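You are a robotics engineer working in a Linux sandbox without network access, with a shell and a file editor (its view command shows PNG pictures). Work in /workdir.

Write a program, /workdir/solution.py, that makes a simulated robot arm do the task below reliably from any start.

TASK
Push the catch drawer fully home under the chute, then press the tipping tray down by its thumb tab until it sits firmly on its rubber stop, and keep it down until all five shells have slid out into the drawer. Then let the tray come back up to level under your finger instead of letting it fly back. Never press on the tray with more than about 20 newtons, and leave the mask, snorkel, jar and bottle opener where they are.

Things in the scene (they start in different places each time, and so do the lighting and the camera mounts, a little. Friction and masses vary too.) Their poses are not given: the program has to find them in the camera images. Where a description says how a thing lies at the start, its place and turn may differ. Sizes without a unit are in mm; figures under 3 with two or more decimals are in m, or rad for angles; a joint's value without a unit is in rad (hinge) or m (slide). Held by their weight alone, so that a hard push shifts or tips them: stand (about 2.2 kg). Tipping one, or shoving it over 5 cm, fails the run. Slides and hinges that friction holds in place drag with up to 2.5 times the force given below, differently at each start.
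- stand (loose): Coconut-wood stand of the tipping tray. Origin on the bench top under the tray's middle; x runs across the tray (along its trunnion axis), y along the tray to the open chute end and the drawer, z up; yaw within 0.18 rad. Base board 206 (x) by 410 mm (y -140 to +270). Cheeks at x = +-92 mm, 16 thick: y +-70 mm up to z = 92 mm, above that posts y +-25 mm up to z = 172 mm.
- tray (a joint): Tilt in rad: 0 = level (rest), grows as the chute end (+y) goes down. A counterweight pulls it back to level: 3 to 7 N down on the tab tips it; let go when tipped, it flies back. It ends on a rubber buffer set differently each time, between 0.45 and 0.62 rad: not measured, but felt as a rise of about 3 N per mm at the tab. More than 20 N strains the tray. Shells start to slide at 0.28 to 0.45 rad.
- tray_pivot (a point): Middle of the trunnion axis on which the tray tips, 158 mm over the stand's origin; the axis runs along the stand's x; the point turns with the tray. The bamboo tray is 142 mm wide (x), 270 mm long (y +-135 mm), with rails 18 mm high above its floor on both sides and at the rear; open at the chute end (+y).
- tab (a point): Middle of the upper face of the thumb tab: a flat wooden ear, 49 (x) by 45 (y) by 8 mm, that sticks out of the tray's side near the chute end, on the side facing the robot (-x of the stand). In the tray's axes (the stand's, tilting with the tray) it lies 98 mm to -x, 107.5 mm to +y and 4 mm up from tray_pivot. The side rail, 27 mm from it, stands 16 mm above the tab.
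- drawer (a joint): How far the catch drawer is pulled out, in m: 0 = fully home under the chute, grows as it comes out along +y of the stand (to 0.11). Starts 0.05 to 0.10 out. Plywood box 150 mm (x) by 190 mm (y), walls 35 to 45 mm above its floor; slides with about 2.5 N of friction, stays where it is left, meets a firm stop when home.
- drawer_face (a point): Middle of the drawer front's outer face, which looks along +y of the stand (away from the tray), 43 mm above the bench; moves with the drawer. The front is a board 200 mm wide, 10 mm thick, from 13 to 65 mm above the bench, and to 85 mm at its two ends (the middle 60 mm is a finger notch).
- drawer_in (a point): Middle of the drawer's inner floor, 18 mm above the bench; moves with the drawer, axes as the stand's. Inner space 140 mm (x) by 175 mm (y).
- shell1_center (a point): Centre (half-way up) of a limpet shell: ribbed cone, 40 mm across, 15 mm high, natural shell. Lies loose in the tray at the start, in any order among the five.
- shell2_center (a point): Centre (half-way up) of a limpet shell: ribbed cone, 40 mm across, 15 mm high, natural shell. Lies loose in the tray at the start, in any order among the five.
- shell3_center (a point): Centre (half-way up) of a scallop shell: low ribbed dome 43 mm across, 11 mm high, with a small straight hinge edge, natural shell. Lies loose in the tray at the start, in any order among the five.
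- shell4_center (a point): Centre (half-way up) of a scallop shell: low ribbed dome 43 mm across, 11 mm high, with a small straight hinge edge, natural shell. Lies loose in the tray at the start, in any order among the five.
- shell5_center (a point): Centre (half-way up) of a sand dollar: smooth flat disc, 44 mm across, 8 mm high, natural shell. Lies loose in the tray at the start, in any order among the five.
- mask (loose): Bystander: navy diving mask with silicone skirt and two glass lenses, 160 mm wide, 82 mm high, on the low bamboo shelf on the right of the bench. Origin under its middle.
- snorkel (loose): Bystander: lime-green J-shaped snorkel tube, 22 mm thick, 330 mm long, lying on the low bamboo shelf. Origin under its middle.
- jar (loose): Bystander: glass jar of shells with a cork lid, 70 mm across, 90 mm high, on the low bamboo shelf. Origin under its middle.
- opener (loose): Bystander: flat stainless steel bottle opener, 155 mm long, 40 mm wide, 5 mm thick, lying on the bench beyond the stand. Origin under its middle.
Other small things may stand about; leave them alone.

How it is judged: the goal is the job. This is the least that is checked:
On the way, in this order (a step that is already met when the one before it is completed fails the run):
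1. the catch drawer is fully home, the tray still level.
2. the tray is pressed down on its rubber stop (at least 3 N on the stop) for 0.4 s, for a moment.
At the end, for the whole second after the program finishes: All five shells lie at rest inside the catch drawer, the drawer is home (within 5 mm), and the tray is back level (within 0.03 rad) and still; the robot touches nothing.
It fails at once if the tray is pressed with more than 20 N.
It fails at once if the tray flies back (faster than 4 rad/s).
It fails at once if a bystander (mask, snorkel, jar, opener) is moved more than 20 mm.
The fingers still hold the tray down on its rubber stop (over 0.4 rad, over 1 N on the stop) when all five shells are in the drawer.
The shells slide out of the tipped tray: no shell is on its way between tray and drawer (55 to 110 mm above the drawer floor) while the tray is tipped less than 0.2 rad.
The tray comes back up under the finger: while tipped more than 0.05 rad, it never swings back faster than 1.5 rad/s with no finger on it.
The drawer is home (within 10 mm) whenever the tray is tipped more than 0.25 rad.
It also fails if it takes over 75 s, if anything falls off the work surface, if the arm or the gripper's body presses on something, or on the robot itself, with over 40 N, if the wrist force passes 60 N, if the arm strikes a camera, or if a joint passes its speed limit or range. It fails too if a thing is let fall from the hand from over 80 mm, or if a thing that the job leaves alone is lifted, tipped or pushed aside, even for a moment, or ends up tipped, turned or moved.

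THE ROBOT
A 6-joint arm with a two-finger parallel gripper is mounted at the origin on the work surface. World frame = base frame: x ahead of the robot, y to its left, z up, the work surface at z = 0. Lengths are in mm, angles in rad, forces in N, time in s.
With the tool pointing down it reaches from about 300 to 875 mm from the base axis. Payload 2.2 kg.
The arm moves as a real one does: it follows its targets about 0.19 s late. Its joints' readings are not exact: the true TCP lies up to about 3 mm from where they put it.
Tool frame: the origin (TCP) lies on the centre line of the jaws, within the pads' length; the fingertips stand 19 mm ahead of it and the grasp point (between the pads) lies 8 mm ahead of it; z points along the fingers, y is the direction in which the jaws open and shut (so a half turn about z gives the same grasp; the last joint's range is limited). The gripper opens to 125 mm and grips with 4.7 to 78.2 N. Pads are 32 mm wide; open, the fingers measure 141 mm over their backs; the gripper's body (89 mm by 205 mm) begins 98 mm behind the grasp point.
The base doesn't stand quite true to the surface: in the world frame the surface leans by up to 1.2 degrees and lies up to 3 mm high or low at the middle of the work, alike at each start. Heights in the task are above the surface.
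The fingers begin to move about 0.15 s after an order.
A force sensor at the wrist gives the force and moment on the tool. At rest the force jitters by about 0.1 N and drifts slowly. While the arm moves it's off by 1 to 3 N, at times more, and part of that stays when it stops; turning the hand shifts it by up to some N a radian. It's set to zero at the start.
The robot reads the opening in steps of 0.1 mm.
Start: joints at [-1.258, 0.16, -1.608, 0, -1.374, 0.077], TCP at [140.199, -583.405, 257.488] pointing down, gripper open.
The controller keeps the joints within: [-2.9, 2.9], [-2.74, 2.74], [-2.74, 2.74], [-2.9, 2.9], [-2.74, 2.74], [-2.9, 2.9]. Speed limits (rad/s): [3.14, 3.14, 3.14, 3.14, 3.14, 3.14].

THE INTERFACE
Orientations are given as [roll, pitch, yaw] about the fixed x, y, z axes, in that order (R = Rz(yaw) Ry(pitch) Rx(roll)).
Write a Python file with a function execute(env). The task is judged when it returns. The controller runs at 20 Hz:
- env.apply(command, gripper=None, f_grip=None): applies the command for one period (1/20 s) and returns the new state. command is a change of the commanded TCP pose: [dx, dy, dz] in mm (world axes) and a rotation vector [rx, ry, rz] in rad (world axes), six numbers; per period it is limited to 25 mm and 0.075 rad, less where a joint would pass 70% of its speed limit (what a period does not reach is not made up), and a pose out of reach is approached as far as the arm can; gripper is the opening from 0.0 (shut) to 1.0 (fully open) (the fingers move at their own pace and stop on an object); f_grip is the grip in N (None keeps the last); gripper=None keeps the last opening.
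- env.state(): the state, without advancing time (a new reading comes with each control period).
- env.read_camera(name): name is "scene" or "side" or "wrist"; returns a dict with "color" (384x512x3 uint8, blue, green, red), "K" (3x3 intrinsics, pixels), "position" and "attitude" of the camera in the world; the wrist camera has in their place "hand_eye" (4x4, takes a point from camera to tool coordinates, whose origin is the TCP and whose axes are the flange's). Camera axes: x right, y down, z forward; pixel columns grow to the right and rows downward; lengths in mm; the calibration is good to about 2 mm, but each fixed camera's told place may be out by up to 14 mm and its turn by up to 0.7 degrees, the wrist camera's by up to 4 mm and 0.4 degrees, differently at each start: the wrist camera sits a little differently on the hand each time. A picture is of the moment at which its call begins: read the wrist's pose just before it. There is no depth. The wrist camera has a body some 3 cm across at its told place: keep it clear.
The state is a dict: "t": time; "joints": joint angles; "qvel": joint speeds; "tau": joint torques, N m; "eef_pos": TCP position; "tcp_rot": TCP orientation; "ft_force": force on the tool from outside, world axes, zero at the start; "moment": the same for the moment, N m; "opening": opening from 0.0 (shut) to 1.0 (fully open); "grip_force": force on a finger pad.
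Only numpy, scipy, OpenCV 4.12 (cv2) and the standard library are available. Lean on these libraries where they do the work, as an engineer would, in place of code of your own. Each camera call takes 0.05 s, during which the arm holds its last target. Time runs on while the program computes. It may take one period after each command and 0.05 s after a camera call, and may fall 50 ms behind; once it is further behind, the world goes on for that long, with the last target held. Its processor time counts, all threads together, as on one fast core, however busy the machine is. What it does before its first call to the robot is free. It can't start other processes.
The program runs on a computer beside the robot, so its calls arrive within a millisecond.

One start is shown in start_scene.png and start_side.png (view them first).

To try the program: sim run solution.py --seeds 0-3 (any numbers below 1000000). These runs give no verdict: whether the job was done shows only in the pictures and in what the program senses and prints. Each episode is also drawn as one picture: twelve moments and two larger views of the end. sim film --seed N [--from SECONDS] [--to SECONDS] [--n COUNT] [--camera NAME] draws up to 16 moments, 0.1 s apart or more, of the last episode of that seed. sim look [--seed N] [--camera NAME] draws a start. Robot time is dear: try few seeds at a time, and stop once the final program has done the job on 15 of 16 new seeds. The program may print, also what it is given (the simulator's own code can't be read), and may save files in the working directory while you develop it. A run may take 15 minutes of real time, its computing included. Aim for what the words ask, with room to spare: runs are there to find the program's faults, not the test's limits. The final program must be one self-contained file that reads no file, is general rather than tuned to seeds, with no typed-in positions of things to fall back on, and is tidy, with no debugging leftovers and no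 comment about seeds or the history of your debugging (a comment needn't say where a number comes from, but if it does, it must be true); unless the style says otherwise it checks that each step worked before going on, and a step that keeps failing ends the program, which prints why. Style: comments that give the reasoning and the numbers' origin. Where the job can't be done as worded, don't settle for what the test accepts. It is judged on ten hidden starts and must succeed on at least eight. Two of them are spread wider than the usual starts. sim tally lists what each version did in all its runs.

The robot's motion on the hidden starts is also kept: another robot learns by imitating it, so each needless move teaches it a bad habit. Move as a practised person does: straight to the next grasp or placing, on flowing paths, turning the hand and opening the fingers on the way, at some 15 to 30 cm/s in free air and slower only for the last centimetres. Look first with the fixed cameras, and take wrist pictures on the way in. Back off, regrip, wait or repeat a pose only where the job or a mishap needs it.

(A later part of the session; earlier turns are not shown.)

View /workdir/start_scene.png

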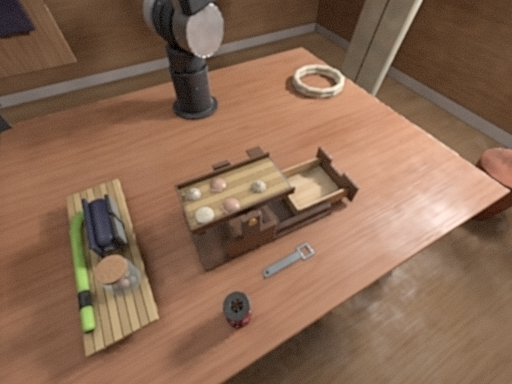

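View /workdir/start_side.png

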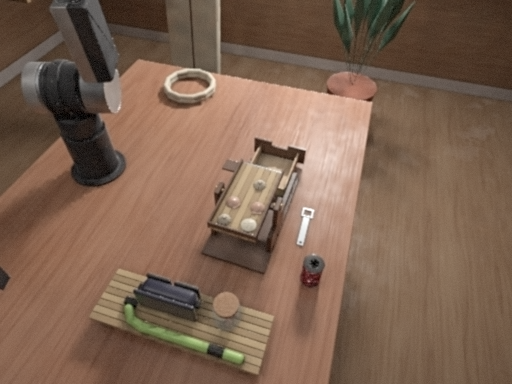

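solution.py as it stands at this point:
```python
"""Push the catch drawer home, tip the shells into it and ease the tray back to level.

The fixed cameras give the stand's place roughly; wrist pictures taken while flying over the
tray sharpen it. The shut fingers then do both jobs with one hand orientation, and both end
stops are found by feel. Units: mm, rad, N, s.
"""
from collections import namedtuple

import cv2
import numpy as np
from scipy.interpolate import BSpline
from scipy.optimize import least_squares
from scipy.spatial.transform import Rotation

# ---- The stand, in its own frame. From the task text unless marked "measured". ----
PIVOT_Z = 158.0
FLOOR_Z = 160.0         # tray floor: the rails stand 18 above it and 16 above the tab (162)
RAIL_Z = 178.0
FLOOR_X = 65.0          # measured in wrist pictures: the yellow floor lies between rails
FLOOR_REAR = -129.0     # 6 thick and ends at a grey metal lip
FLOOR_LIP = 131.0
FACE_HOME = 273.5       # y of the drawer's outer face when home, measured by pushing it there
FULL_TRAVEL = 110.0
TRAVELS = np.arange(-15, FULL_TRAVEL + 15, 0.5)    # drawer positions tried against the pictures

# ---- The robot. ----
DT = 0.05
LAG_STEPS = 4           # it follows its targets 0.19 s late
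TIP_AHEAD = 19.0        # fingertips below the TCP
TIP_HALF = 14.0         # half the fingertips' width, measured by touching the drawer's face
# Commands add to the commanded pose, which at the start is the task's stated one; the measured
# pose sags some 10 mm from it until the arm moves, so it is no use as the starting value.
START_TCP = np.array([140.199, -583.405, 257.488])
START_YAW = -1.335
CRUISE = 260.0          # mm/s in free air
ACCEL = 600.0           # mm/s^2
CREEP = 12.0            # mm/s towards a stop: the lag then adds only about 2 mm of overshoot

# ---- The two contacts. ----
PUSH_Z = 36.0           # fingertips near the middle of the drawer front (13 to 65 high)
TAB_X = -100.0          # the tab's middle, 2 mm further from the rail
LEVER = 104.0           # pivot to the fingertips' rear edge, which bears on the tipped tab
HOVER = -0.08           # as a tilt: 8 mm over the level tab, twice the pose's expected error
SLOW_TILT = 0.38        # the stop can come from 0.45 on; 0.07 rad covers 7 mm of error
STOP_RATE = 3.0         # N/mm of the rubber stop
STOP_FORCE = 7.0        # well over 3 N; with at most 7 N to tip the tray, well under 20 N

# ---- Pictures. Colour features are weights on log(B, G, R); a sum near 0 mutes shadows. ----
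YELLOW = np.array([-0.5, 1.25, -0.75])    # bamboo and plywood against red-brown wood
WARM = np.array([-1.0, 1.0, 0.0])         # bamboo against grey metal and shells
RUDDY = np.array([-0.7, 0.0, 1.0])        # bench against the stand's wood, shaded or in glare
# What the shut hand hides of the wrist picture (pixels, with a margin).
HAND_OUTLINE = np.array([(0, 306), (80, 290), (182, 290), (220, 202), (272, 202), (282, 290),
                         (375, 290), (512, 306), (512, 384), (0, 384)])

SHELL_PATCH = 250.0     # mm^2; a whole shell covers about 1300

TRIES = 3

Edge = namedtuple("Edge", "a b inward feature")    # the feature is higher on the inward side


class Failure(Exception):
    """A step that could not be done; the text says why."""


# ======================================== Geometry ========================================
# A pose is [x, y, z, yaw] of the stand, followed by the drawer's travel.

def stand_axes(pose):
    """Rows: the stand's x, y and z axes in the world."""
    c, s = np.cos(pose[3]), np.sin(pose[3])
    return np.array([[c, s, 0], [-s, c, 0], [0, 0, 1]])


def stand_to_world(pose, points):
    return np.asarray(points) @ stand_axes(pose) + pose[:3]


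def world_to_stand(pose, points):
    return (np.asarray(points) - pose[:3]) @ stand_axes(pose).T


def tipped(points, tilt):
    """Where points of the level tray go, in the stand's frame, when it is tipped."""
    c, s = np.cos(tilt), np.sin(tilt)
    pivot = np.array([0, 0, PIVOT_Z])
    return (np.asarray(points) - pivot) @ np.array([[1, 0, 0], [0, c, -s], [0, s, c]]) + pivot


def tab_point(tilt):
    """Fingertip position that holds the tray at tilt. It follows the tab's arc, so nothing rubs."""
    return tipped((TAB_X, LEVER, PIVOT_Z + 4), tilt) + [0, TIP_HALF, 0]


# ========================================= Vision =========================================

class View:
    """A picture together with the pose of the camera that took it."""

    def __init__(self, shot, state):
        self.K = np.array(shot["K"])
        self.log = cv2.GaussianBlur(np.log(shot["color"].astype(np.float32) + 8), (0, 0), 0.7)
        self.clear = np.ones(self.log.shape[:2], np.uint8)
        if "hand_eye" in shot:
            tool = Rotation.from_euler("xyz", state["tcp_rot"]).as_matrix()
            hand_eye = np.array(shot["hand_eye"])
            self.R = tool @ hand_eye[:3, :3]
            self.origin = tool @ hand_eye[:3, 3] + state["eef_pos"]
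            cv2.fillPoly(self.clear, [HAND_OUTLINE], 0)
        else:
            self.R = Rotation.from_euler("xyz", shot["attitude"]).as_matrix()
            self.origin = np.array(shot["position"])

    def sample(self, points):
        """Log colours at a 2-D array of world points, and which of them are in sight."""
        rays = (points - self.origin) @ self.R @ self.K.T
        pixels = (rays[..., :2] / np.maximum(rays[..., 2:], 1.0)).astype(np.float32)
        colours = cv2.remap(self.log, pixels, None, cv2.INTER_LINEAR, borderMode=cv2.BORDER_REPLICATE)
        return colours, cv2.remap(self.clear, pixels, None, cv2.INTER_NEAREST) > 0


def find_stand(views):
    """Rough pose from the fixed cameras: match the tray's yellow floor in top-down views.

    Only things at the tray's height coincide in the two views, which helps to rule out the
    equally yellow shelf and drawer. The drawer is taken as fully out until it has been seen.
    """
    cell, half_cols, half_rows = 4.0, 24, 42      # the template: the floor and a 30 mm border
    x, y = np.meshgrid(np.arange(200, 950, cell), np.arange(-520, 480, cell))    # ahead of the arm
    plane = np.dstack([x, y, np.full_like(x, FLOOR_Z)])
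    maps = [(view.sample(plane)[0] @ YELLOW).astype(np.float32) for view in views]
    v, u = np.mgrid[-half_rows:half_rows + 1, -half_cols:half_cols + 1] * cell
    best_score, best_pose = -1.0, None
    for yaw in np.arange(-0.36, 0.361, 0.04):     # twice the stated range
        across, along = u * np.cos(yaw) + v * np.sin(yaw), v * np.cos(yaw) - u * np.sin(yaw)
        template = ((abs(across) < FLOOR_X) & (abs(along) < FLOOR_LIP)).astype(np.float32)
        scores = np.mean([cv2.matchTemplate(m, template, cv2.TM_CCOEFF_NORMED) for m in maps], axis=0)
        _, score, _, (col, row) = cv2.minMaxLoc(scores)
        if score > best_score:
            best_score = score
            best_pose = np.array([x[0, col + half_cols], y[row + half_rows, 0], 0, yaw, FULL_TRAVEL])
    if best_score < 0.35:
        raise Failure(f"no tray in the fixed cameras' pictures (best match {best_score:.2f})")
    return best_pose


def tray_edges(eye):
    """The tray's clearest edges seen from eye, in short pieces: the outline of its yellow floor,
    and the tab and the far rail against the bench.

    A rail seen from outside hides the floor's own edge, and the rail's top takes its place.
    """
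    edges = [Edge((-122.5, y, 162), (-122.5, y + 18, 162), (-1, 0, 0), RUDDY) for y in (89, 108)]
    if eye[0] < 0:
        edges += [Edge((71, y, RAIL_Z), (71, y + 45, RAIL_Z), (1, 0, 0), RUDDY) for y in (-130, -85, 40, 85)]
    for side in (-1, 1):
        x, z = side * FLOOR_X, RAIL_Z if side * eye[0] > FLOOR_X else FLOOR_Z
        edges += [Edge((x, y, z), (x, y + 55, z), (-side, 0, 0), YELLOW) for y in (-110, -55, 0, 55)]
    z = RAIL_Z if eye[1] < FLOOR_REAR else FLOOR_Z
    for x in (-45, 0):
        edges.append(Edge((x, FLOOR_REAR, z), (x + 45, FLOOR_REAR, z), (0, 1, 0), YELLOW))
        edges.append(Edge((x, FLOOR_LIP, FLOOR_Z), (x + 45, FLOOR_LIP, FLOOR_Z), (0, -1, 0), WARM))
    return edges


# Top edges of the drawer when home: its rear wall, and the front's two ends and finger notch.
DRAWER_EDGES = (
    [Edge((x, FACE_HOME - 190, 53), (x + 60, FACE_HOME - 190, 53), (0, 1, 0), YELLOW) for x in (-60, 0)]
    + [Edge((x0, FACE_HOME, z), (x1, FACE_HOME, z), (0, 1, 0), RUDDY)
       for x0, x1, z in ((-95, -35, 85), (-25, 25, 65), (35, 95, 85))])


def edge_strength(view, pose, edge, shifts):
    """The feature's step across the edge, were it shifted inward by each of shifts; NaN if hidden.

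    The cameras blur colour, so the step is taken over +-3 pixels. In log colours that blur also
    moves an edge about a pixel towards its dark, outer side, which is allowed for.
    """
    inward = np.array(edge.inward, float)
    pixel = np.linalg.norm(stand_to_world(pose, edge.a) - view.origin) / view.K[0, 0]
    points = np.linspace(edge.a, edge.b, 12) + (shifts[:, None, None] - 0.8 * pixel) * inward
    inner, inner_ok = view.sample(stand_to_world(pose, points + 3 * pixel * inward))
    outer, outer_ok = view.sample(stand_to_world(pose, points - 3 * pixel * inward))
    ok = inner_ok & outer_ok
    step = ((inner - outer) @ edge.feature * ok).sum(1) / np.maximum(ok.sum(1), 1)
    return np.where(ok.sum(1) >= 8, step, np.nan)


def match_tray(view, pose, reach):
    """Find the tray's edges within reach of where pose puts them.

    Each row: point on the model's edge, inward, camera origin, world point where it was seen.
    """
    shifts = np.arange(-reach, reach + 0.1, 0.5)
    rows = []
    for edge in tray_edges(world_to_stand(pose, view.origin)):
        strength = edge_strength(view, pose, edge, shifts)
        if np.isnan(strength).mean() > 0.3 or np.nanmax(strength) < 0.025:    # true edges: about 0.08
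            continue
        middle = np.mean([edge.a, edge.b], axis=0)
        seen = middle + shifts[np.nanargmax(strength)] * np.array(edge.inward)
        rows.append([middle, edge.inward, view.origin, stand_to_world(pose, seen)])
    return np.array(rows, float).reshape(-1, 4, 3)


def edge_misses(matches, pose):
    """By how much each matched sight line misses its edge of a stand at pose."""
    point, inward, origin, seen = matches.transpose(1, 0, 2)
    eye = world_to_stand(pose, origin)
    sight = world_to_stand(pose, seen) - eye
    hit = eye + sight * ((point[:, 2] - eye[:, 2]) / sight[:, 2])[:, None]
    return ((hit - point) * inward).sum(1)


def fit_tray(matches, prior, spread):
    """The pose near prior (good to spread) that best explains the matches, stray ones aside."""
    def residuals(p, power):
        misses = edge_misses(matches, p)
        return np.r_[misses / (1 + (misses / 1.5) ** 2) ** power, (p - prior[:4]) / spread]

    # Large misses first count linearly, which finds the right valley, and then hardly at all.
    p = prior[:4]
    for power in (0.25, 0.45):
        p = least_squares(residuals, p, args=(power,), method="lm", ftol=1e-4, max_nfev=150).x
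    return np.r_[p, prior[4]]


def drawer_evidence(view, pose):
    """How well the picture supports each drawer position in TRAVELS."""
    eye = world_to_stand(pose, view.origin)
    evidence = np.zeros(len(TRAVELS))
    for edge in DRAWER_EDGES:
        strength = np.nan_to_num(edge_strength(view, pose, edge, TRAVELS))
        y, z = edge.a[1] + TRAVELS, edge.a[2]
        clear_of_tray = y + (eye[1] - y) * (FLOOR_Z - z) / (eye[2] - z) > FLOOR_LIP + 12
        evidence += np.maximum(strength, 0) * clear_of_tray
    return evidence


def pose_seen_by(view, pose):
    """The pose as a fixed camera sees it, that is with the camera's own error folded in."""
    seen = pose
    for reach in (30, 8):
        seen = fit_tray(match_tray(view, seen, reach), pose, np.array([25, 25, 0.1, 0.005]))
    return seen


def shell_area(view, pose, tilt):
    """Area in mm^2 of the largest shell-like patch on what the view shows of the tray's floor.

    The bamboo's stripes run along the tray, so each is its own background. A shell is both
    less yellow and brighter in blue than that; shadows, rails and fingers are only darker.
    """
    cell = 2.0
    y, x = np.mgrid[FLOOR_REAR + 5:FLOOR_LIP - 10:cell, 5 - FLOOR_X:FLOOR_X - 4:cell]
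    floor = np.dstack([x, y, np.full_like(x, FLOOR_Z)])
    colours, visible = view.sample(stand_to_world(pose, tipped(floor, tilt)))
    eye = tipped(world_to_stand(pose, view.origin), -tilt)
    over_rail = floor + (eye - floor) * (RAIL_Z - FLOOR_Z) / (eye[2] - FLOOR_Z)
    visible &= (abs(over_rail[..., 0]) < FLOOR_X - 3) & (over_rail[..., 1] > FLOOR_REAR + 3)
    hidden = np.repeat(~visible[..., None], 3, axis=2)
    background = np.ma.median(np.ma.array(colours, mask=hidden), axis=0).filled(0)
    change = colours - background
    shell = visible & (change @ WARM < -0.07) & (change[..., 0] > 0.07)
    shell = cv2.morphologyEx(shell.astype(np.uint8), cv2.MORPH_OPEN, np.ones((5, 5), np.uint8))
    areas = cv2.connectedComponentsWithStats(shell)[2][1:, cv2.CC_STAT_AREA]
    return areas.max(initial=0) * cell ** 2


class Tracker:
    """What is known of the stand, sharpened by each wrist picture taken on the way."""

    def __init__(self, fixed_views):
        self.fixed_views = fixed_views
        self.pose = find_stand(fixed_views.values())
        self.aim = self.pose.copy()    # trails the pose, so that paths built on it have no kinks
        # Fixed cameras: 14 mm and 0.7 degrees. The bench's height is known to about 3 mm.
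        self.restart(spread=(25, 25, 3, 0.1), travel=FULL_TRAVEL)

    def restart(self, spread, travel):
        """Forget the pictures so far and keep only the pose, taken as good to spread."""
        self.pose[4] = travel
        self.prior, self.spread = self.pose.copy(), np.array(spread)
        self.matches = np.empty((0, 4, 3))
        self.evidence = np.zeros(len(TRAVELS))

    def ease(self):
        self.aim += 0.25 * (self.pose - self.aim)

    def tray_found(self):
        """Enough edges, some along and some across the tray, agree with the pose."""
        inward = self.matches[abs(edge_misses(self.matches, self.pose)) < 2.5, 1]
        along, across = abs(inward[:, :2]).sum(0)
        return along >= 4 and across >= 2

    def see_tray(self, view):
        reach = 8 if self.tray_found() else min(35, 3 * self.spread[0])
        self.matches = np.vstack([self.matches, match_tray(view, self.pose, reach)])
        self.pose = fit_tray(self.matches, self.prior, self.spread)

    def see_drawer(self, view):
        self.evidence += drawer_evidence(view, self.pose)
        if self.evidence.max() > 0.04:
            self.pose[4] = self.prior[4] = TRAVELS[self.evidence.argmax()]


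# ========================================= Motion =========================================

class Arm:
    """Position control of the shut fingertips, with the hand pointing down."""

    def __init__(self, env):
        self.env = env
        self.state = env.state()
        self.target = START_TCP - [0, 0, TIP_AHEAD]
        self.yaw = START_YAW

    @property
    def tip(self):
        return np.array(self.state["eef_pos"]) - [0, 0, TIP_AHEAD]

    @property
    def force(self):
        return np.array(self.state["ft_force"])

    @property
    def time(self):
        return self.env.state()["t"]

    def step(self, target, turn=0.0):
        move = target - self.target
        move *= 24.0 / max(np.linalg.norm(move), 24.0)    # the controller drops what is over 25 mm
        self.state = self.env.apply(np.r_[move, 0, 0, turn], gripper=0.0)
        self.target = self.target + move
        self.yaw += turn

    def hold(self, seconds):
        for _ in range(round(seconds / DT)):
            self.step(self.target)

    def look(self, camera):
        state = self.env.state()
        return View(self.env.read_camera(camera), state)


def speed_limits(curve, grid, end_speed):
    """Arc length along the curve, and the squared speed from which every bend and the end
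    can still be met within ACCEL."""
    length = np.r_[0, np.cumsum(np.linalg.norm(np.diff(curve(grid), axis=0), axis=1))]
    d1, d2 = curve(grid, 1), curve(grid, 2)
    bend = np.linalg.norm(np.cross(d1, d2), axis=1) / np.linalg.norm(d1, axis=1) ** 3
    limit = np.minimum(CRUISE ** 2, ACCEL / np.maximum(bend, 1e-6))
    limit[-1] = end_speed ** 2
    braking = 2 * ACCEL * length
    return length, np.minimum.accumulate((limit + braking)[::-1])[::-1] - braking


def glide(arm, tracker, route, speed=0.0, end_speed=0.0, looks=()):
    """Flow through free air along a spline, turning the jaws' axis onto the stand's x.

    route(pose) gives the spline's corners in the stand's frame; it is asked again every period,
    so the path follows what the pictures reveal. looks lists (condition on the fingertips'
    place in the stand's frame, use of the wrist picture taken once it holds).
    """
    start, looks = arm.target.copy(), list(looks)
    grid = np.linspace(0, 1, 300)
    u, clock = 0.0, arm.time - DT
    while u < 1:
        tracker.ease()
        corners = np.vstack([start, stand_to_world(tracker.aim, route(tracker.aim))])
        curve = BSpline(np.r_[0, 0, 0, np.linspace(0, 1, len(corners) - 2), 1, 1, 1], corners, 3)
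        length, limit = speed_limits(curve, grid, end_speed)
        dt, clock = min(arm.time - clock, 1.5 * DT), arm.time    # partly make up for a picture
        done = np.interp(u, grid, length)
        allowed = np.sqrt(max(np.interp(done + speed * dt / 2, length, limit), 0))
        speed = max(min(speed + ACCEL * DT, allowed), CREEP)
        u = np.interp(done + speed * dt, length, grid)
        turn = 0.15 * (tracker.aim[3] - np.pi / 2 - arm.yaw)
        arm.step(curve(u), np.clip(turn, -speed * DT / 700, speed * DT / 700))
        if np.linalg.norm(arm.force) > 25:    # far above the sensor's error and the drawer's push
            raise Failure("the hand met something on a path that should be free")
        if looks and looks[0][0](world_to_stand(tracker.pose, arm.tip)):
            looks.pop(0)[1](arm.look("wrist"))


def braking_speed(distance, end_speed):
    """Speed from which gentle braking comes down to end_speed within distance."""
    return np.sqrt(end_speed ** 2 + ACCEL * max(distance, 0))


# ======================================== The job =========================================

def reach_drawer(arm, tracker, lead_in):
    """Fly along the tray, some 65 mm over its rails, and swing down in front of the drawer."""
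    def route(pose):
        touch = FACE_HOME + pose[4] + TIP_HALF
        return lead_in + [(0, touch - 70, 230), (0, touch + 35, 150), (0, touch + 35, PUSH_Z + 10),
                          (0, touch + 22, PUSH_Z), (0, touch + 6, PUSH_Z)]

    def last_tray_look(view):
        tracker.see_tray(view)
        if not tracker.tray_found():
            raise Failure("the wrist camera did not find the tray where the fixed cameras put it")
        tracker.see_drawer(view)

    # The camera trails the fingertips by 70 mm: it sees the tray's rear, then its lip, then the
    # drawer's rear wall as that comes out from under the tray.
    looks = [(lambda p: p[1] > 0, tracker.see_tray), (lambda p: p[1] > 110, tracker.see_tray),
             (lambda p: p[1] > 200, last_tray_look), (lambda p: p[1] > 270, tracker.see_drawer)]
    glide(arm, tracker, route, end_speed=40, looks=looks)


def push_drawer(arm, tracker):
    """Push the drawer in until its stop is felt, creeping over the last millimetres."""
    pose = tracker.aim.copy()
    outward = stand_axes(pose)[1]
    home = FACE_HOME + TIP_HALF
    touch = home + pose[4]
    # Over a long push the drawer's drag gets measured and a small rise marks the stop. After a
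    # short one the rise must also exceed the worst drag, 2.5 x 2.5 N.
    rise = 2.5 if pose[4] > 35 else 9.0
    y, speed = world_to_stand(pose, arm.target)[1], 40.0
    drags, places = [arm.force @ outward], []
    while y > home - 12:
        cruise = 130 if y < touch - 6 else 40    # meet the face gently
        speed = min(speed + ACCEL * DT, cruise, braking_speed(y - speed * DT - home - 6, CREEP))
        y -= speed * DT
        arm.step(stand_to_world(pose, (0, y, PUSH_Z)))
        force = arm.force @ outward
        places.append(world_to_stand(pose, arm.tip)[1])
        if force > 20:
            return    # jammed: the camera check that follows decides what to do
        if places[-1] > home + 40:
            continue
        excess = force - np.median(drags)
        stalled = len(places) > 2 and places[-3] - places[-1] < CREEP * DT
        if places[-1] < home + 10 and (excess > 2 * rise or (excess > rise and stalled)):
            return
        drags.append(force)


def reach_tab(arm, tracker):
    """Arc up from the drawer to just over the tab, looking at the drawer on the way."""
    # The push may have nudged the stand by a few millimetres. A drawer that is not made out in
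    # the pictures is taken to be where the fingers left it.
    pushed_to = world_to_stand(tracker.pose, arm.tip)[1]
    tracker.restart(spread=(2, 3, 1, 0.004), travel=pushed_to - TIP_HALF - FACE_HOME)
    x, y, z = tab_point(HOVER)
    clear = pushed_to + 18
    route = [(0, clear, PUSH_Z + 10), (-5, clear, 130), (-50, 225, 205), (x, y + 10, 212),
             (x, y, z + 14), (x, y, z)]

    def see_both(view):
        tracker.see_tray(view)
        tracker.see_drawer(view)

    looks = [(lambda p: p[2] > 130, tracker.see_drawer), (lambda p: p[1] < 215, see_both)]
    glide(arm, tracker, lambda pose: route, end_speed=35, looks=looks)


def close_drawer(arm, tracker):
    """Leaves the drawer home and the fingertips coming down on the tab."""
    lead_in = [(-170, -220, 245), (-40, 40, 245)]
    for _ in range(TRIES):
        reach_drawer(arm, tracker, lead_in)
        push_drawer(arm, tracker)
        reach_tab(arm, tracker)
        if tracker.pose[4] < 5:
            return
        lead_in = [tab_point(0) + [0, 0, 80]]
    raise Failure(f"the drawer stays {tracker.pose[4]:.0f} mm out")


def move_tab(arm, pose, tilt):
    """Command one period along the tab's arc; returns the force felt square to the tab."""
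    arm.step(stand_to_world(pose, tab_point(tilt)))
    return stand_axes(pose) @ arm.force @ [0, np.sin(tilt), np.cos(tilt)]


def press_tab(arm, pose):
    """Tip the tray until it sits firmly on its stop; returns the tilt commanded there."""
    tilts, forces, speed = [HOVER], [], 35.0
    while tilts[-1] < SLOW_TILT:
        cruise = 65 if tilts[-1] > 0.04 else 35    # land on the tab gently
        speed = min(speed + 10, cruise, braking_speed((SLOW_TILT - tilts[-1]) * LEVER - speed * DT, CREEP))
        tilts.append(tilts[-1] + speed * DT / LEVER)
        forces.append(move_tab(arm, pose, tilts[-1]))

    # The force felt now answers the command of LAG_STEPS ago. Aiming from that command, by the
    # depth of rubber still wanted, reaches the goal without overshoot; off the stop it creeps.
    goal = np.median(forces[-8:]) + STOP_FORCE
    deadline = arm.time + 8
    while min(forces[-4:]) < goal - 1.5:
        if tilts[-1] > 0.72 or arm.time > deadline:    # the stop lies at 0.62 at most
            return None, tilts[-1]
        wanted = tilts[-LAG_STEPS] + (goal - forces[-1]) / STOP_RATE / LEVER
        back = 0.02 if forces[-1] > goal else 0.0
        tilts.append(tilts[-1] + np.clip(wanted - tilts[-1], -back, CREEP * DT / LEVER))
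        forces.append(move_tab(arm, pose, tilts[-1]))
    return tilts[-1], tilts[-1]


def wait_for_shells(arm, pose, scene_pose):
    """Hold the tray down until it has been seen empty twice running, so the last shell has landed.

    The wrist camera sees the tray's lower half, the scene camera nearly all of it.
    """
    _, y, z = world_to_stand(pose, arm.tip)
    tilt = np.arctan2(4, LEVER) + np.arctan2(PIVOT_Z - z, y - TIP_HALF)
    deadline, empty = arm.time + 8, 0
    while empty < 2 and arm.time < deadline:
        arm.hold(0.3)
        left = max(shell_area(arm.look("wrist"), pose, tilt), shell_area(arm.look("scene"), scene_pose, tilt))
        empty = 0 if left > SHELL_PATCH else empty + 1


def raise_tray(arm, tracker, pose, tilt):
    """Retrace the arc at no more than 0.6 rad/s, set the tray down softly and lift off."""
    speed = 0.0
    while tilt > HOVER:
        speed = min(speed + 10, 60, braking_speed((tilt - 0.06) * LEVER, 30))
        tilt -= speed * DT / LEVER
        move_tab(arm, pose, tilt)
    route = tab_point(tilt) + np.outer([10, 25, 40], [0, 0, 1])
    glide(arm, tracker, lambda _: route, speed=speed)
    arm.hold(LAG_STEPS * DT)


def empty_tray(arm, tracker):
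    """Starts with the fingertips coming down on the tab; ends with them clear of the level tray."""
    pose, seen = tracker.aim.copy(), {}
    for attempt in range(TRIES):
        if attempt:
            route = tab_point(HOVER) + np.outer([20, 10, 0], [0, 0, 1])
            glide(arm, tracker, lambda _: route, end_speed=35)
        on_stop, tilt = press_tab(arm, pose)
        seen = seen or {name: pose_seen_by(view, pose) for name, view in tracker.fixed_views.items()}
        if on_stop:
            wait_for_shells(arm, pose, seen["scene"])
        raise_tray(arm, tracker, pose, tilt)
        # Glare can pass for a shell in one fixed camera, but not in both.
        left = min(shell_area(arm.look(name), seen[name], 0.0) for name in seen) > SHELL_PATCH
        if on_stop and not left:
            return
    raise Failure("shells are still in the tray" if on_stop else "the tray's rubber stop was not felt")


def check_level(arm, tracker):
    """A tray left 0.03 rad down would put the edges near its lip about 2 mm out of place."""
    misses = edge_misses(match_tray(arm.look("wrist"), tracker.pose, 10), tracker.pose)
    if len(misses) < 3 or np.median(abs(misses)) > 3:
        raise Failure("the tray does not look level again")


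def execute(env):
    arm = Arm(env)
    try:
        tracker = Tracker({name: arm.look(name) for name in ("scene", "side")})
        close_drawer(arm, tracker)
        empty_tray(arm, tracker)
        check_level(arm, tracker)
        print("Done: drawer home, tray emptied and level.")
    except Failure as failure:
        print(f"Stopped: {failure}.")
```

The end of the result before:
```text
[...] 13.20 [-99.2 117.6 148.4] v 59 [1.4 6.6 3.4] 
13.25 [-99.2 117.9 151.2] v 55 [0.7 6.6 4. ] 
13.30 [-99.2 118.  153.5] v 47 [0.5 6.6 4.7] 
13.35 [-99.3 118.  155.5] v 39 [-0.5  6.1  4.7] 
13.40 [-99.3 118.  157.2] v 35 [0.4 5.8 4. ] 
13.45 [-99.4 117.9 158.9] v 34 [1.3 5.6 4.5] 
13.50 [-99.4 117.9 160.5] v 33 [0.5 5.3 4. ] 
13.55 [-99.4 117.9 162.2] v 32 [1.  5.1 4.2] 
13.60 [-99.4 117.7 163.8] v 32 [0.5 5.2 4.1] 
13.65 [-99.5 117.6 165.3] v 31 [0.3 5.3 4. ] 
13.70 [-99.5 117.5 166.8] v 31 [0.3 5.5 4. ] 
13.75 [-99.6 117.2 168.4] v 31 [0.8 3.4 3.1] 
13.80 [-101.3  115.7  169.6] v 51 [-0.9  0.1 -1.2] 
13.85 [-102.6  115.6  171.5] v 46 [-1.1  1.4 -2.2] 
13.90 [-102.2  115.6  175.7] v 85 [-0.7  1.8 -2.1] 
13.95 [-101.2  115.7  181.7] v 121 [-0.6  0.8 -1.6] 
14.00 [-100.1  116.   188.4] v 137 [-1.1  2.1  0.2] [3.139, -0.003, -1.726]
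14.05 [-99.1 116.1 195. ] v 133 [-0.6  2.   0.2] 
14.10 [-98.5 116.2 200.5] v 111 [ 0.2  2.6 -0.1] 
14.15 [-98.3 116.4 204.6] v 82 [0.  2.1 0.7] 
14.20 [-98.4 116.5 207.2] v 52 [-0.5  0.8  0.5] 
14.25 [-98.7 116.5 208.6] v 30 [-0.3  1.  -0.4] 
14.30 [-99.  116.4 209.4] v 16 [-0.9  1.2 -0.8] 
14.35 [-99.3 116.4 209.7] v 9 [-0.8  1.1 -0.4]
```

```bash
cd /workdir; python3 - <<'E'
s=open('solution.py').read()
def R(a,b):
    global s
    assert s.count(a)==1,a
    s=s.replace(a,b)
R("FACE_HOME = 273.5       # y of the drawer's outer face when home, measured by pushing it there","FACE_HOME = 275.0       # y of the drawer's outer face, measured after pushing it home")
R("TIP_HALF = 14.0 ","TIP_HALF = 13.0 ")
R("HOVER = -0.08           # as a tilt: 8 mm over the level tab, twice the pose's expected error","HOVER = -0.08           # as a tilt: 8 mm over the level tab; bench and TCP may each be 3 mm off")
R("STOP_FORCE = 7.0 ","STOP_FORCE = 6.5 ")
R('''        self.aim = self.pose.copy()    # trails the pose, so that paths built on it have no kinks
        # Fixed cameras: 14 mm and 0.7 degrees. The bench's height is known to about 3 mm.
        self.restart(spread=(25, 25, 3, 0.1), travel=FULL_TRAVEL)
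''','''        self.aim = self.pose.copy()    # the pose to move by
        # The fixed cameras may be out by 14 mm and 0.7 degrees, the wrist camera's height by 4 mm.
        self.restart(spread=(25, 25, 5, 0.1), travel=FULL_TRAVEL)
''')
R('''        self.aim += 0.25 * (self.pose - self.aim)
''','''        """Let the aim trail the pose, so that paths built on it have no kinks. It stays on the
        bench: the fitted height mostly absorbs the wrist camera's own error."""
        self.aim += 0.25 * (self.pose * [1, 1, 0, 1, 1] - self.aim)
''')
R("looks[0][0](world_to_stand(tracker.pose, arm.tip))","looks[0][0](world_to_stand(tracker.aim, arm.tip))")
R("pushed_to = world_to_stand(tracker.pose, arm.tip)[1]","pushed_to = world_to_stand(tracker.aim, arm.tip)[1]")
R("lambda pose: route, end_speed=35, looks=looks)","lambda _: route, speed=40, end_speed=35, looks=looks)")
R('''returns the tilt commanded there."""
    tilts, forces, speed = [HOVER], [], 35.0
    while tilts[-1] < SLOW_TILT:
''','''

    Returns whether the stop was felt, and the last tilt commanded.
    """
    tilts, forces, speed, slow_tilt = [HOVER], [], 35.0, SLOW_TILT
    while tilts[-1] < slow_tilt:
''')
R("sits firmly on its stop; \n","sits firmly on its stop.\n")
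R("braking_speed((SLOW_TILT - tilts[-1])","braking_speed((slow_tilt - tilts[-1])")
R('''        forces.append(move_tab(arm, pose, tilts[-1]))

    # The force''','''        forces.append(move_tab(arm, pose, tilts[-1]))
        if len(forces) > LAG_STEPS and forces[-1] > np.median(forces[:LAG_STEPS]) + 2:
            # A tab that is met early stands higher than thought, and so does its stop.
            slow_tilt = min(slow_tilt, tilts[-1 - LAG_STEPS] + SLOW_TILT)

    # The force''')
R("if tilts[-1] > 0.72 or arm.time > deadline:    # the stop lies at 0.62 at most\n            return None, tilts[-1]","if tilts[-1] > 0.75 or arm.time > deadline:    # the stop lies at 0.62 at most\n            return False, tilts[-1]")
R("return tilts[-1], tilts[-1]","return True, tilts[-1]")
R("def wait_for_shells(arm, pose, scene_pose):","def wait_for_shells(arm, tracker, scene_pose):")
R("_, y, z = world_to_stand(pose, arm.tip)","_, y, z = world_to_stand(tracker.aim, arm.tip)")
R('''        left = max(shell_area(arm.look("wrist"), pose, tilt), shell_area(arm.look("scene"), scene_pose, tilt))''','''        left = max(shell_area(arm.look("wrist"), tracker.pose, tilt),
                   shell_area(arm.look("scene"), scene_pose, tilt))''')
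R('wait_for_shells(arm, pose, seen["scene"])','wait_for_shells(arm, tracker, seen["scene"])')
a=s.index('    """A tray left 0.03');b=s.index("def execute")
s=s[:a]+'''    """Find the tilt that best explains the tray's edges in a wrist picture."""
    matches = match_tray(arm.look("wrist"), tracker.pose, 10)

    def mismatch(tilt):
        moved = matches.copy()
        moved[:, 0] = tipped(matches[:, 0], tilt)
        return np.minimum(abs(edge_misses(moved, tracker.pose)), 3).sum()

    # The pictures are good to a millimetre or two, which is about 0.03 rad here.
    if len(matches) < 3 or min(np.arange(0, 0.2, 0.01), key=mismatch) > 0.06:
        raise Failure("the tray does not look level again")


'''+s[b:]
open('solution.py','w').write(s)
E
cat > fault.py <<'E'

_n=[0,0]
_press=press_tab
def press_tab(arm,pose):
    _n[0]+=1
    if _n[0]>1: return _press(arm,pose)
    for t in np.linspace(HOVER,.27,20): move_tab(arm,pose,t)
    _F.clear()
    return True,.27
_push=push_drawer
def push_drawer(arm,tr):
    _n[1]+=1
    if _n[1]>1: return _push(arm,tr)
    y0=world_to_stand(tr.aim,arm.target)[1]
    for y in np.linspace(y0,FACE_HOME+TIP_HALF+7,30): arm.step(stand_to_world(tr.aim,(0,y,PUSH_Z)))
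    arm.hold(.3)
E
cat solution.py rec.py fault.py > devf.py; sim run devf.py --seeds 5-6
```

```text
seed 5: stopped at 18.10 s: the program stopped with an error, or used up its computing time (18.1 s)
  peaks (forces smoothed over 0.04 s; joint_speed as a share of its limit): {'wrist_N': 6.04, 'joint_speed': 0.25}
  printed:
    Traceback (most recent call last):
      File "/workdir/devf.py", line 595, in execute
        try: _execute(r)
             ~~~~~~~~^^^
      File "/workdir/devf.py", line 577, in execute
        empty_tray(arm, tracker)
        ~~~~~~~~~~^^^^^^^^^^^^^^
      File "/workdir/devf.py", line 549, in empty_tray
        wait_for_shells(arm, tracker, seen["scene"])
        ~~~~~~~~~~~~~~~^^^^^^^^^^^^^^^^^^^^^^^^^^^^^
      File "/workdir/devf.py", line 603, in g
        r=f(*a, **k); show(r,*a); return r
                      ~~~~^^^^^^
      File "/workdir/devf.py", line 618, in <lambda>
        _wrap('wait_for_shells', lambda r,arm,p,s: print('t=%.2f'%arm.time,'F',(stand_axes(p)@arm.force).round(1)))
                                                                                ~~~~~~~~~~^^^
      File "/workdir/devf.py", line 72, in stand_axes
        c, s = np.cos(pose[3]), np.sin(pose[3])
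                      ~~~~^^^
    TypeError: 'Tracker' object is not subscriptable
    coarse [544.    16.     0.    -0.08 110.  ]
    t=5.50 pose [551.473   1.993  -6.585  -0.085  50.5  ] 29 28 ev 0.30
    t=9.10 pose [551.849   1.728  -6.406  -0.085   3.   ] 7 ev 0.28
     seen off [-0.335  0.646  0.001 -0.   ]
     seen off [-6.45   2.757  0.001  0.004]
    area 1276@0.19; area 1460@0.19; area 1232@0.19; area 1468@0.19; area 1212@0.19; area 1456@0.19; area 1240@0.19; area 1460@0.19; area 1192@0.19; area 1468@0.19; area 1200@0.19; area 1460@0.19; area 1204@0.19; area 1460@0.19; area 1196@0.19; area 1464@0.19; area 1192@0.19; area 1472@0.19; area 1232@0.19; area 1464@0.19; area 1208@0.19; area 1452@0.19; area 1220@0.19; area 1460@0.19; area 1204@0.19; area 1460@0.19; area 1188@0.19; area 1464@0.19; area 1204@0.19; area 1456@0.19; area 1200@0.19; area 1460@0.19; area 1196@0.19; area 1452@0.19; area 1200@0.19; area 1480@0.19; area 1196@0.19; area 1460@0.19; area 1188@0.19; area 1472@0.19; TAG 13748
seed 6: stopped at 22.90 s: the program stopped with an error, or used up its computing time (22.9 s)
  peaks (forces smoothed over 0.04 s; joint_speed as a share of its limit): {'wrist_N': 14.62, 'joint_speed': 0.27}
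  printed:
    Traceback (most recent call last):
      File "/workdir/devf.py", line 595, in execute
        try: _execute(r)
             ~~~~~~~~^^^
      File "/workdir/devf.py", line 577, in execute
        empty_tray(arm, tracker)
        ~~~~~~~~~~^^^^^^^^^^^^^^
      File "/workdir/devf.py", line 549, in empty_tray
        wait_for_shells(arm, tracker, seen["scene"])
        ~~~~~~~~~~~~~~~^^^^^^^^^^^^^^^^^^^^^^^^^^^^^
      File "/workdir/devf.py", line 603, in g
        r=f(*a, **k); show(r,*a); return r
                      ~~~~^^^^^^
      File "/workdir/devf.py", line 618, in <lambda>
        _wrap('wait_for_shells', lambda r,arm,p,s: print('t=%.2f'%arm.time,'F',(stand_axes(p)@arm.force).round(1)))
                                                                                ~~~~~~~~~~^^^
      File "/workdir/devf.py", line 72, in stand_axes
        c, s = np.cos(pose[3]), np.sin(pose[3])
                      ~~~~^^^
    TypeError: 'Tracker' object is not subscriptable
    coarse [ 496.   -140.      0.     -0.16  110.  ]
    t=4.90 pose [ 502.41  -150.815   -3.584   -0.128   61.5  ] 29 28 ev 0.60
    t=8.50 pose [ 502.985 -151.606   -3.62    -0.128    7.   ] 7 ev 0.54
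    t=10.80 pose [ 502.49  -150.56    -3.302   -0.129    7.   ] 23 23 ev 1.09
    t=12.10 pushed tip [  0.4 287.7  36.5] cmd 281.6 F [-1.5 12.8  1.8]
    t=13.90 pose [ 502.478 -151.748   -3.481   -0.129   -0.5  ] 7 ev 0.53
     seen off [ 0.177  1.611 -0.001 -0.004]
     seen off [ 6.546  3.379 -0.003 -0.001]
    area 924@0.20; area 2356@0.20; area 884@0.20; area 2356@0.20; area 916@0.20; area 2448@0.20; area 916@0.20; area 2344@0.20; area 916@0.20; area 2312@0.20; area 908@0.20; area 2276@0.20; area 916@0.20; area 2308@0.20; area 908@0.20; area 2408@0.20; area 916@0.20; area 2256@0.20; area 916@0.20; area 2308@0.20; area 908@0.20; area 2380@0.20; area 888@0.20; area 2376@0.20; area 908@0.20; area 2276@0.20; area 916@0.20; area 2352@0.20; area 908@0.20; area 2372@0.20; area 888@0.20; area 2380@0.20; area 908@0.20; area 2324@0.20; area 888@0.20; area 2404@0.20; area 916@0.20; area 2408@0.20; area 880@0.20; area 2296@0.20; TAG 1721
seed 5 drawn, picture: /workdir/pics/film_22_5.png
seed 6 drawn, picture: /workdir/pics/film_22_6.png
2 run
```

```bash
cd /workdir; sed -i 's/(stand_axes(p)@arm.force).round(1)))$/(stand_axes(p.aim)@arm.force).round(1)))/' rec.py; sed -i 's/        if tracker.pose\[4\] < 5:/        if tracker.pose[4] < 3:    # a drawer that is home reads within about 1.5 mm/' solution.py; cat solution.py rec.py fault.py > devf.py; sim run devf.py --seeds 5 | sed 's/\(area [0-9]*@0.[12][0-9]; \)\{30\}//'; cat solution.py rec.py > dev.py; sim run dev.py --seeds 6-9
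```

```text
seed 5: ran (40.3 s)
  peaks (forces smoothed over 0.04 s; joint_speed as a share of its limit): {'wrist_N': 12.75, 'joint_speed': 0.25}
  printed:
    coarse [544.    16.     0.    -0.08 110.  ]
    t=5.50 pose [551.473   1.993  -6.585  -0.085  50.5  ] 29 28 ev 0.30
    t=9.10 pose [551.849   1.728  -6.406  -0.085   3.   ] 7 ev 0.28
    t=11.35 pose [551.739   2.288  -6.262  -0.085   3.   ] 25 25 ev 0.55
    t=12.35 pushed tip [  0.7 291.7  37. ] cmd 284.0 F [-0.7 12.9  0.4]
    t=14.15 pose [551.485   0.192  -6.229  -0.085  -1.5  ] 7 ev 0.26
     seen off [-0.327  2.437  0.001  0.001]
     seen off [-7.012 -0.632  0.     0.003]
    area 1240@0.19; area 1428@0.19; area 636@0.19; area 1428@0.19; area 616@0.19; area 1436@0.19; area 1232@0.19; area 1432@0.19; area 1264@0.19; area 1436@0.19; t=23.15 F [-1.2  1.6  5.5]
    area 1388@0.00; area 1196@0.00; t=28.65 press (True, np.float64(0.5645461136456906)) touch z 107.5 free 5.5 tip 5.4 last 12.3 max 12.3
    area 612@0.54; area 0@0.54; area 592@0.54; area 0@0.54; area 612@0.54; area 0@0.54; area 588@0.54; area 0@0.54; area 624@0.54; area 0@0.54; area 588@0.54; area 0@0.54; area 592@0.54; area 0@0.54; area 608@0.54; area 0@0.54; area 612@0.54; area 0@0.54; area 612@0.54; area 0@0.54; area 612@0.54; area 0@0.54; area 608@0.54; area 0@0.54; area 584@0.54; area 0@0.54; area 608@0.54; area 0@0.54; area 592@0.54; area 0@0.54; area 604@0.54; area 0@0.54; area 608@0.54; area 0@0.54; area 612@0.54; area 0@0.54; area 612@0.54; area 0@0.54; area 588@0.54; area 0@0.54; t=36.65 F [-0.8  7.5  9.7]
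    area 0@0.00; area 0@0.00; level [-0.5 -0.   0.  -0.5 -0.   0.  -1.  -1. ]
    Done: drawer home, tray emptied and level.
    TAG 13748
seed 5 drawn, picture: /workdir/pics/film_23_5.png
1 run
seed 6: ran (15.8 s)
  peaks (forces smoothed over 0.04 s; joint_speed as a share of its limit): {'wrist_N': 14.16, 'joint_speed': 0.27}
  printed:
    coarse [ 496.   -140.      0.     -0.16  110.  ]
    t=4.90 pose [ 502.41  -150.815   -3.584   -0.128   61.5  ] 29 28 ev 0.60
    t=6.65 pushed tip [  0.2 288.1  36.1] cmd 284.9 F [ 2.3  6.7 -0.5]
    t=8.45 pose [ 502.818 -151.825   -3.506   -0.128    0.   ] 7 ev 0.53
    t=11.40 press (True, np.float64(0.5349036491388033)) touch z 160.2 free -0.3 tip 5.0 last 13.6 max 13.6
     seen off [ 1.213  1.47   0.    -0.002]
     seen off [ 6.132  3.72  -0.003 -0.001]
    area 0@0.52; area 0@0.52; area 0@0.52; area 0@0.52; t=12.20 F [-2.5  7.7 11. ]
    area 0@0.00; area 0@0.00; level [-0.5 -0.5 -1.   0.5  0.5 -2.  -2. ]
    Done: drawer home, tray emptied and level.
    TAG 1721
seed 7: ran (16.3 s)
  peaks (forces smoothed over 0.04 s; joint_speed as a share of its limit): {'wrist_N': 13.13, 'joint_speed': 0.26}
  printed:
    coarse [596.   -32.     0.    -0.08 110.  ]
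    t=5.45 pose [608.832 -50.522  -4.52   -0.101  63.5  ] 28 22 ev 0.45
    t=7.25 pushed tip [ -0.  287.8  35.9] cmd 284.9 F [ 1.5  4.7 -0.3]
    t=9.05 pose [610.001 -51.356  -4.469  -0.101   0.5  ] 7 ev 0.32
    t=11.90 press (True, np.float64(0.5276452261108155)) touch z 160.5 free -1.2 tip 4.8 last 12.3 max 12.3
     seen off [-8.969  2.856  0.003  0.002]
     seen off [-8.974  0.335 -0.002 -0.001]
    area 0@0.51; area 0@0.51; area 0@0.51; area 0@0.51; t=12.70 F [-2.8  6.3 10.5]
    area 0@0.00; area 348@0.00; level [ 0.5 -1.  -1.5  0.5  0.5 -1.5 -2. ]
    Done: drawer home, tray emptied and level.
    TAG 968775
seed 8: ran (17.1 s)
  peaks (forces smoothed over 0.04 s; joint_speed as a share of its limit): {'wrist_N': 12.94, 'joint_speed': 0.2}
  printed:
    coarse [592.   -96.     0.     0.08 110.  ]
    t=5.25 pose [585.229 -92.265  -4.963   0.095  91.5  ] 29 24 ev 0.50
    t=7.45 pushed tip [  0.7 287.1  36.3] cmd 282.7 F [ 0.7  9.9 -4. ]
    t=9.25 pose [585.171 -95.007  -5.122   0.095  -1.   ] 6 ev 0.33
    t=12.60 press (True, np.float64(0.5850726376867801)) touch z 160.3 free -0.7 tip 5.7 last 13.2 max 13.2
     seen off [19.168 -9.063 -0.002 -0.001]
     seen off [ -0.213 -13.65   -0.002  -0.003]
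    area 0@0.57; area 0@0.57; area 0@0.57; area 0@0.57; t=13.40 F [-1.4  9.2  9.8]
    area 0@0.00; area 0@0.00; level [-0.5 -0.  -1.  -0.   0.  -1.5 -2. ]
    Done: drawer home, tray emptied and level.
    TAG 1560
seed 9: stopped at 48.80 s: the program stopped with an error, or used up its computing time (48.8 s)
  peaks (forces smoothed over 0.04 s; joint_speed as a share of its limit): {'wrist_N': 7.73, 'joint_speed': 0.26}
  printed:
    /workdir/dev.py:614: RuntimeWarning: Mean of empty slice.
      print('t=%.2f'%arm.time,'press',r,'touch z %.1f free %.1f tip %.1f last %.1f max %.1f'%(F[i-1:i+1,0].mean(),free,np.median(F[-16:-8,1]),F[-1,1],F[:,1].max()))
    numpy/_core/_methods.py:144: RuntimeWarning: invalid value encountered in scalar divide
      ret = ret.dtype.type(ret / rcount)
    Traceback (most recent call last):
      File "/workdir/dev.py", line 599, in execute
        pickle.dump((r.log, r.pics), open('/workdir/data/r%s.pkl'%tag, 'wb'))
        ~~~~~~~~~~~^^^^^^^^^^^^^^^^^^^^^^^^^^^^^^^^^^^^^^^^^^^^^^^^^^^^^^^^^^
    OSError: [Errno 27] File too large
    coarse [540.   -24.     0.    -0.12 110.  ]
    t=5.35 pose [548.965 -42.313  -3.287  -0.102  41.   ] 29 19 ev 0.29
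    t=7.75 pushed tip [ -0.1 277.5  35.9] cmd 275.5 F [ 1.7  3.1 -1.4]
    t=9.50 pose [549.456 -42.427  -2.976  -0.102 -13.   ] 3 ev 0.47
    t=12.10 press (True, np.float64(0.490179626014126)) touch z 114.9 free -0.9 tip -0.8 last 5.7 max 5.7
     seen off [-6.973 19.571  0.001  0.001]
     seen off [-6.284  2.268 -0.     0.002]
    area 120@0.48; area 984@0.48; area 196@0.48; area 992@0.48; area 196@0.48; area 976@0.48; area 196@0.48; area 960@0.48; area 196@0.48; area 968@0.48; area 196@0.48; area 956@0.48; area 196@0.48; area 976@0.48; area 196@0.48; area 980@0.48; area 196@0.48; area 968@0.48; area 196@0.48; area 960@0.48; area 196@0.48; area 980@0.48; area 196@0.48; area 988@0.48; area 196@0.48; area 964@0.48; area 196@0.48; area 956@0.48; area 196@0.48; area 956@0.48; area 196@0.48; area 992@0.48; area 196@0.48; area 976@0.48; area 196@0.48; area 956@0.48; area 196@0.48; area 980@0.48; area 196@0.48; area 960@0.48; t=20.10 F [-1.4  5.2  3.8]
    area 1280@0.00; area 1184@0.00; t=25.30 press (True, np.float64(0.4914803448061842)) touch z nan free 5.6 tip -0.6 last 5.7 max 5.8
    area 120@0.48; area 980@0.48; area 120@0.48; area 980@0.48; area 120@0.48; area 984@0.48; area 120@0.48; area 984@0.48; area 120@0.48; area 984@0.48; area 120@0.48; area 1008@0.48; area 120@0.48; area 1028@0.48; area 120@0.48; area 980@0.48; area 120@0.48; area 996@0.48; area 120@0.48; area 984@0.48; area 120@0.48; area 988@0.48; area 120@0.48; area 980@0.48; area 120@0.48; area 976@0.48; area 120@0.48; area 980@0.48; area 120@0.48; area 976@0.48; area 120@0.48; area 984@0.48; area 120@0.48; area 980@0.48; area 120@0.48; area 992@0.48; area 120@0.48; area 988@0.48; area 120@0.48; area 984@0.48; t=33.30 F [-1.7  5.5  4.1]
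    area 1288@0.00; area 1188@0.00; t=38.60 press (True, np.float64(0.4932269963709329)) touch z nan free 6.1 tip -0.5 last 5.7 max 6.2
    area 212@0.48; area 996@0.48; area 212@0.48; area 1004@0.48; area 212@0.48; area 996@0.48; area 212@0.48; area 1000@0.48; area 212@0.48; area 1000@0.48; area 192@0.48; area 976@0.48; area 212@0.48; area 988@0.48; area 160@0.48; area 1004@0.48; area 212@0.48; area 996@0.48; area 212@0.48; area 980@0.48; area 212@0.48; area 1020@0.48; area 212@0.48; area 1000@0.48; area 212@0.48; area 1008@0.48; area 212@0.48; area 980@0.48; area 212@0.48; area 992@0.48; area 212@0.48; area 976@0.48; area 212@0.48; area 1024@0.48; area 212@0.48; area 968@0.48; area 212@0.48; area 976@0.48; area 212@0.48; area 1000@0.48; t=46.60 F [-1.4  5.3  3.9]
    area 1288@0.00; area 1152@0.00; Stopped: shells are still in the tray.
    TAG 964087
seed 6 drawn, picture: /workdir/pics/film_27_6.png
seed 7 drawn, picture: /workdir/pics/film_27_7.png
seed 8 drawn, picture: /workdir/pics/film_27_8.png
seed 9 drawn, picture: /workdir/pics/film_27_9.png
4 run
```

View /workdir/pics/film_27_9.png

View /workdir/pics/film_23_5.png

```bash
cd /workdir; ls -la data | grep ' r'; sim film --seed 9 --from 2.6 --to 11.6 --n 16 --camera wrist; sim film --seed 5 --from 27 --to 30 --n 8 --camera wrist
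```

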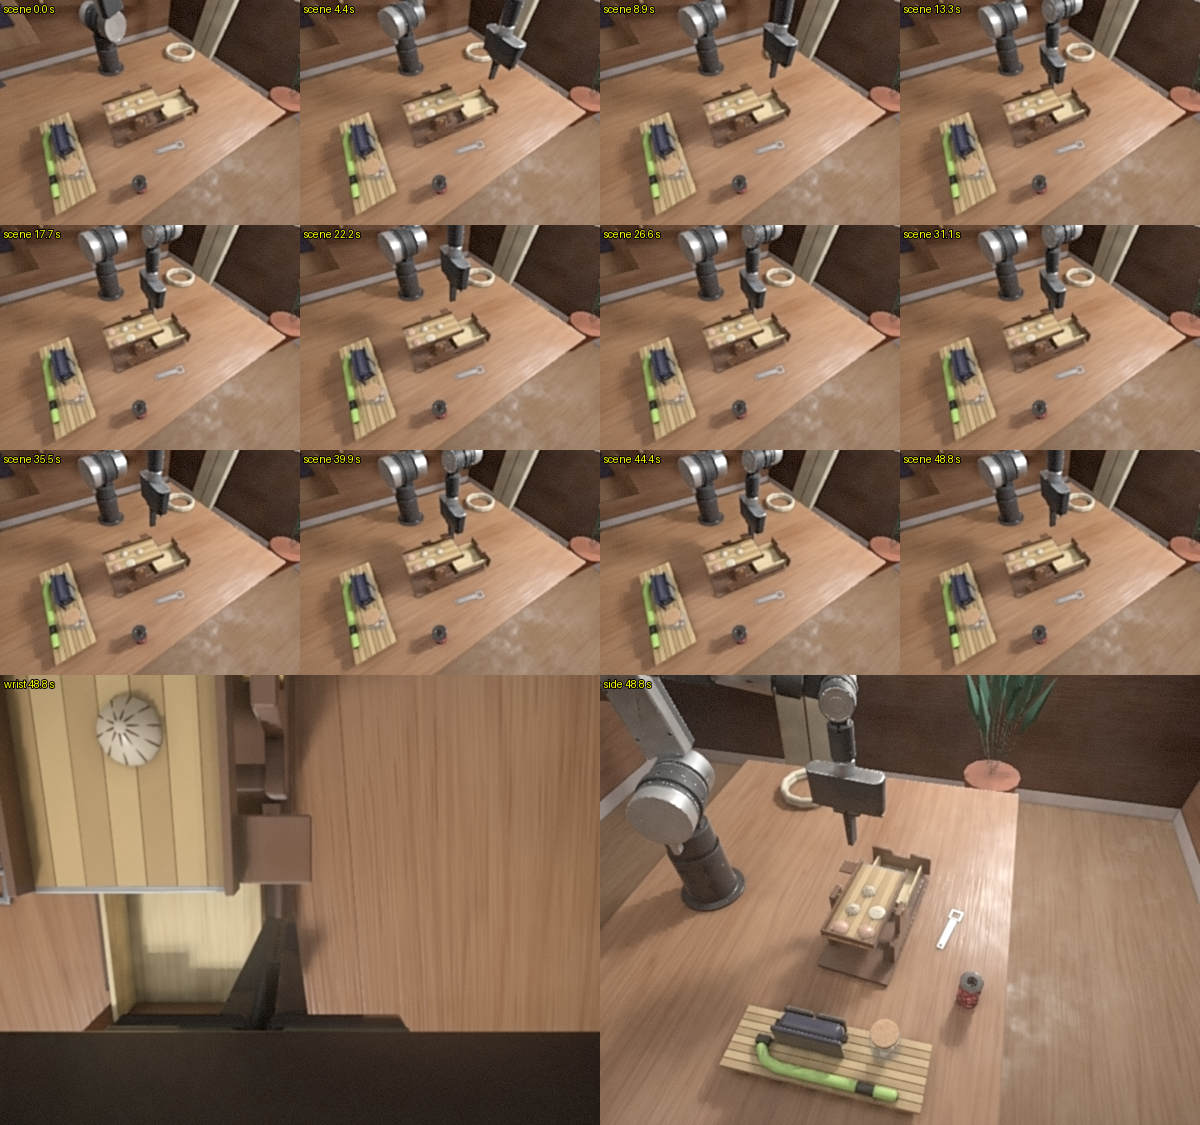

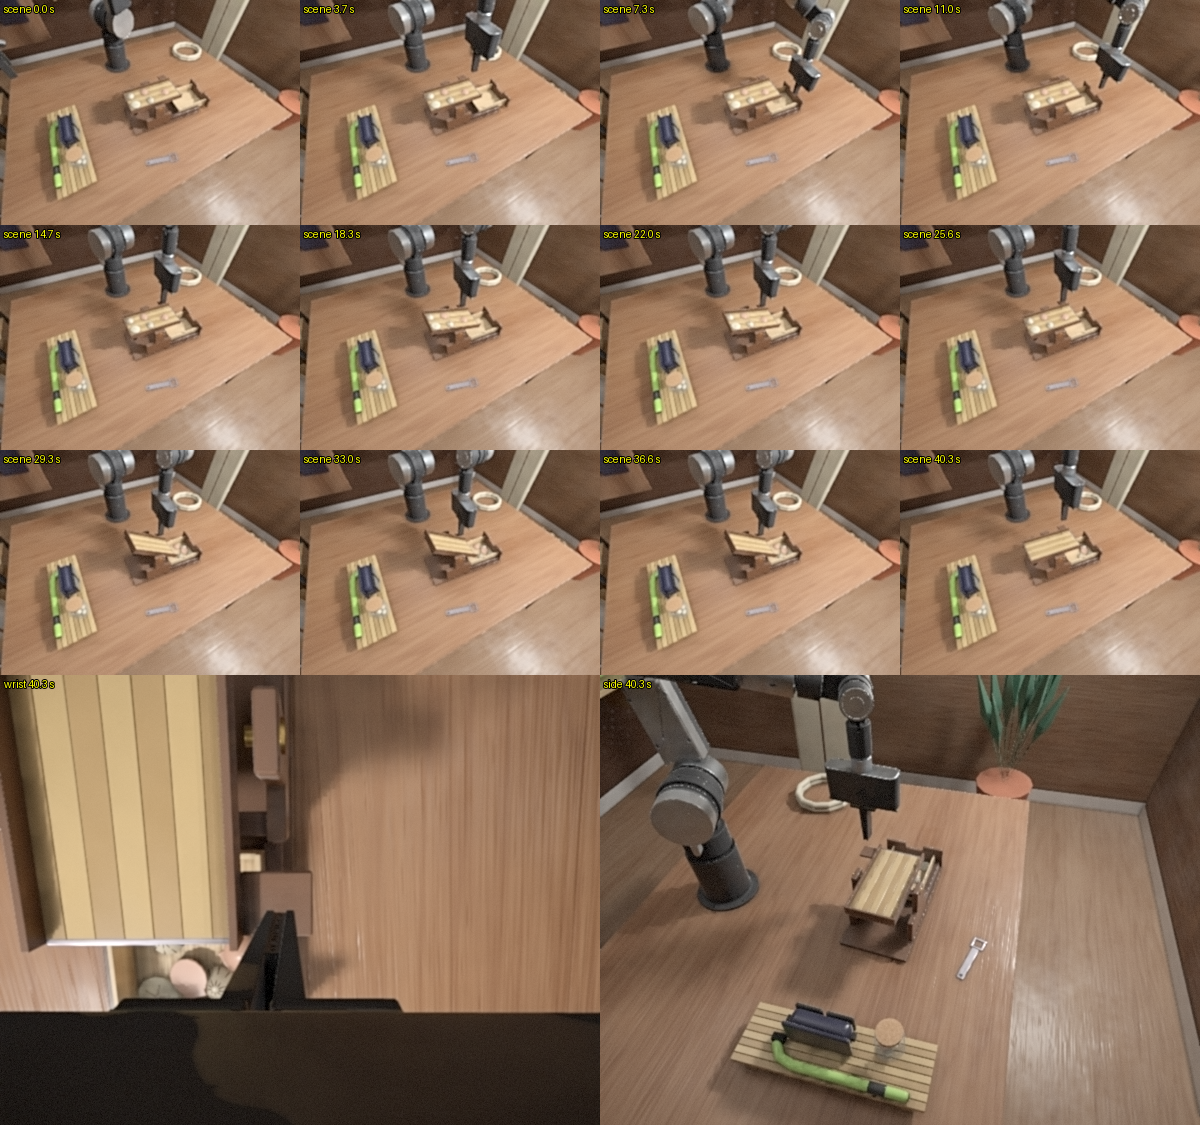

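```text
-rw-r--r-- 1 agent agent  9019759 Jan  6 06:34 r11615.pkl
-rw-r--r-- 1 agent agent 58869745 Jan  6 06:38 r13748.pkl
-rw-r--r-- 1 agent agent  9034865 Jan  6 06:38 r1560.pkl
-rw-r--r-- 1 agent agent  9019759 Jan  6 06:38 r1721.pkl
-rw-r--r-- 1 agent agent 67108864 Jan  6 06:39 r964087.pkl
-rw-r--r-- 1 agent agent  9024407 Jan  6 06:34 r967685.pkl
-rw-r--r-- 1 agent agent  9025569 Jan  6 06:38 r968775.pkl
-rw-r--r-- 1 agent agent  9031960 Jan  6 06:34 r985359.pkl
-rw-r--r-- 1 agent agent  9023826 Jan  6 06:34 r987467.pkl
-rw-r--r-- 1 agent agent 17914720 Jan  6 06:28 r997770.pkl
picture: /workdir/pics/part_1_9.png
picture: /workdir/pics/part_2_5.png
```

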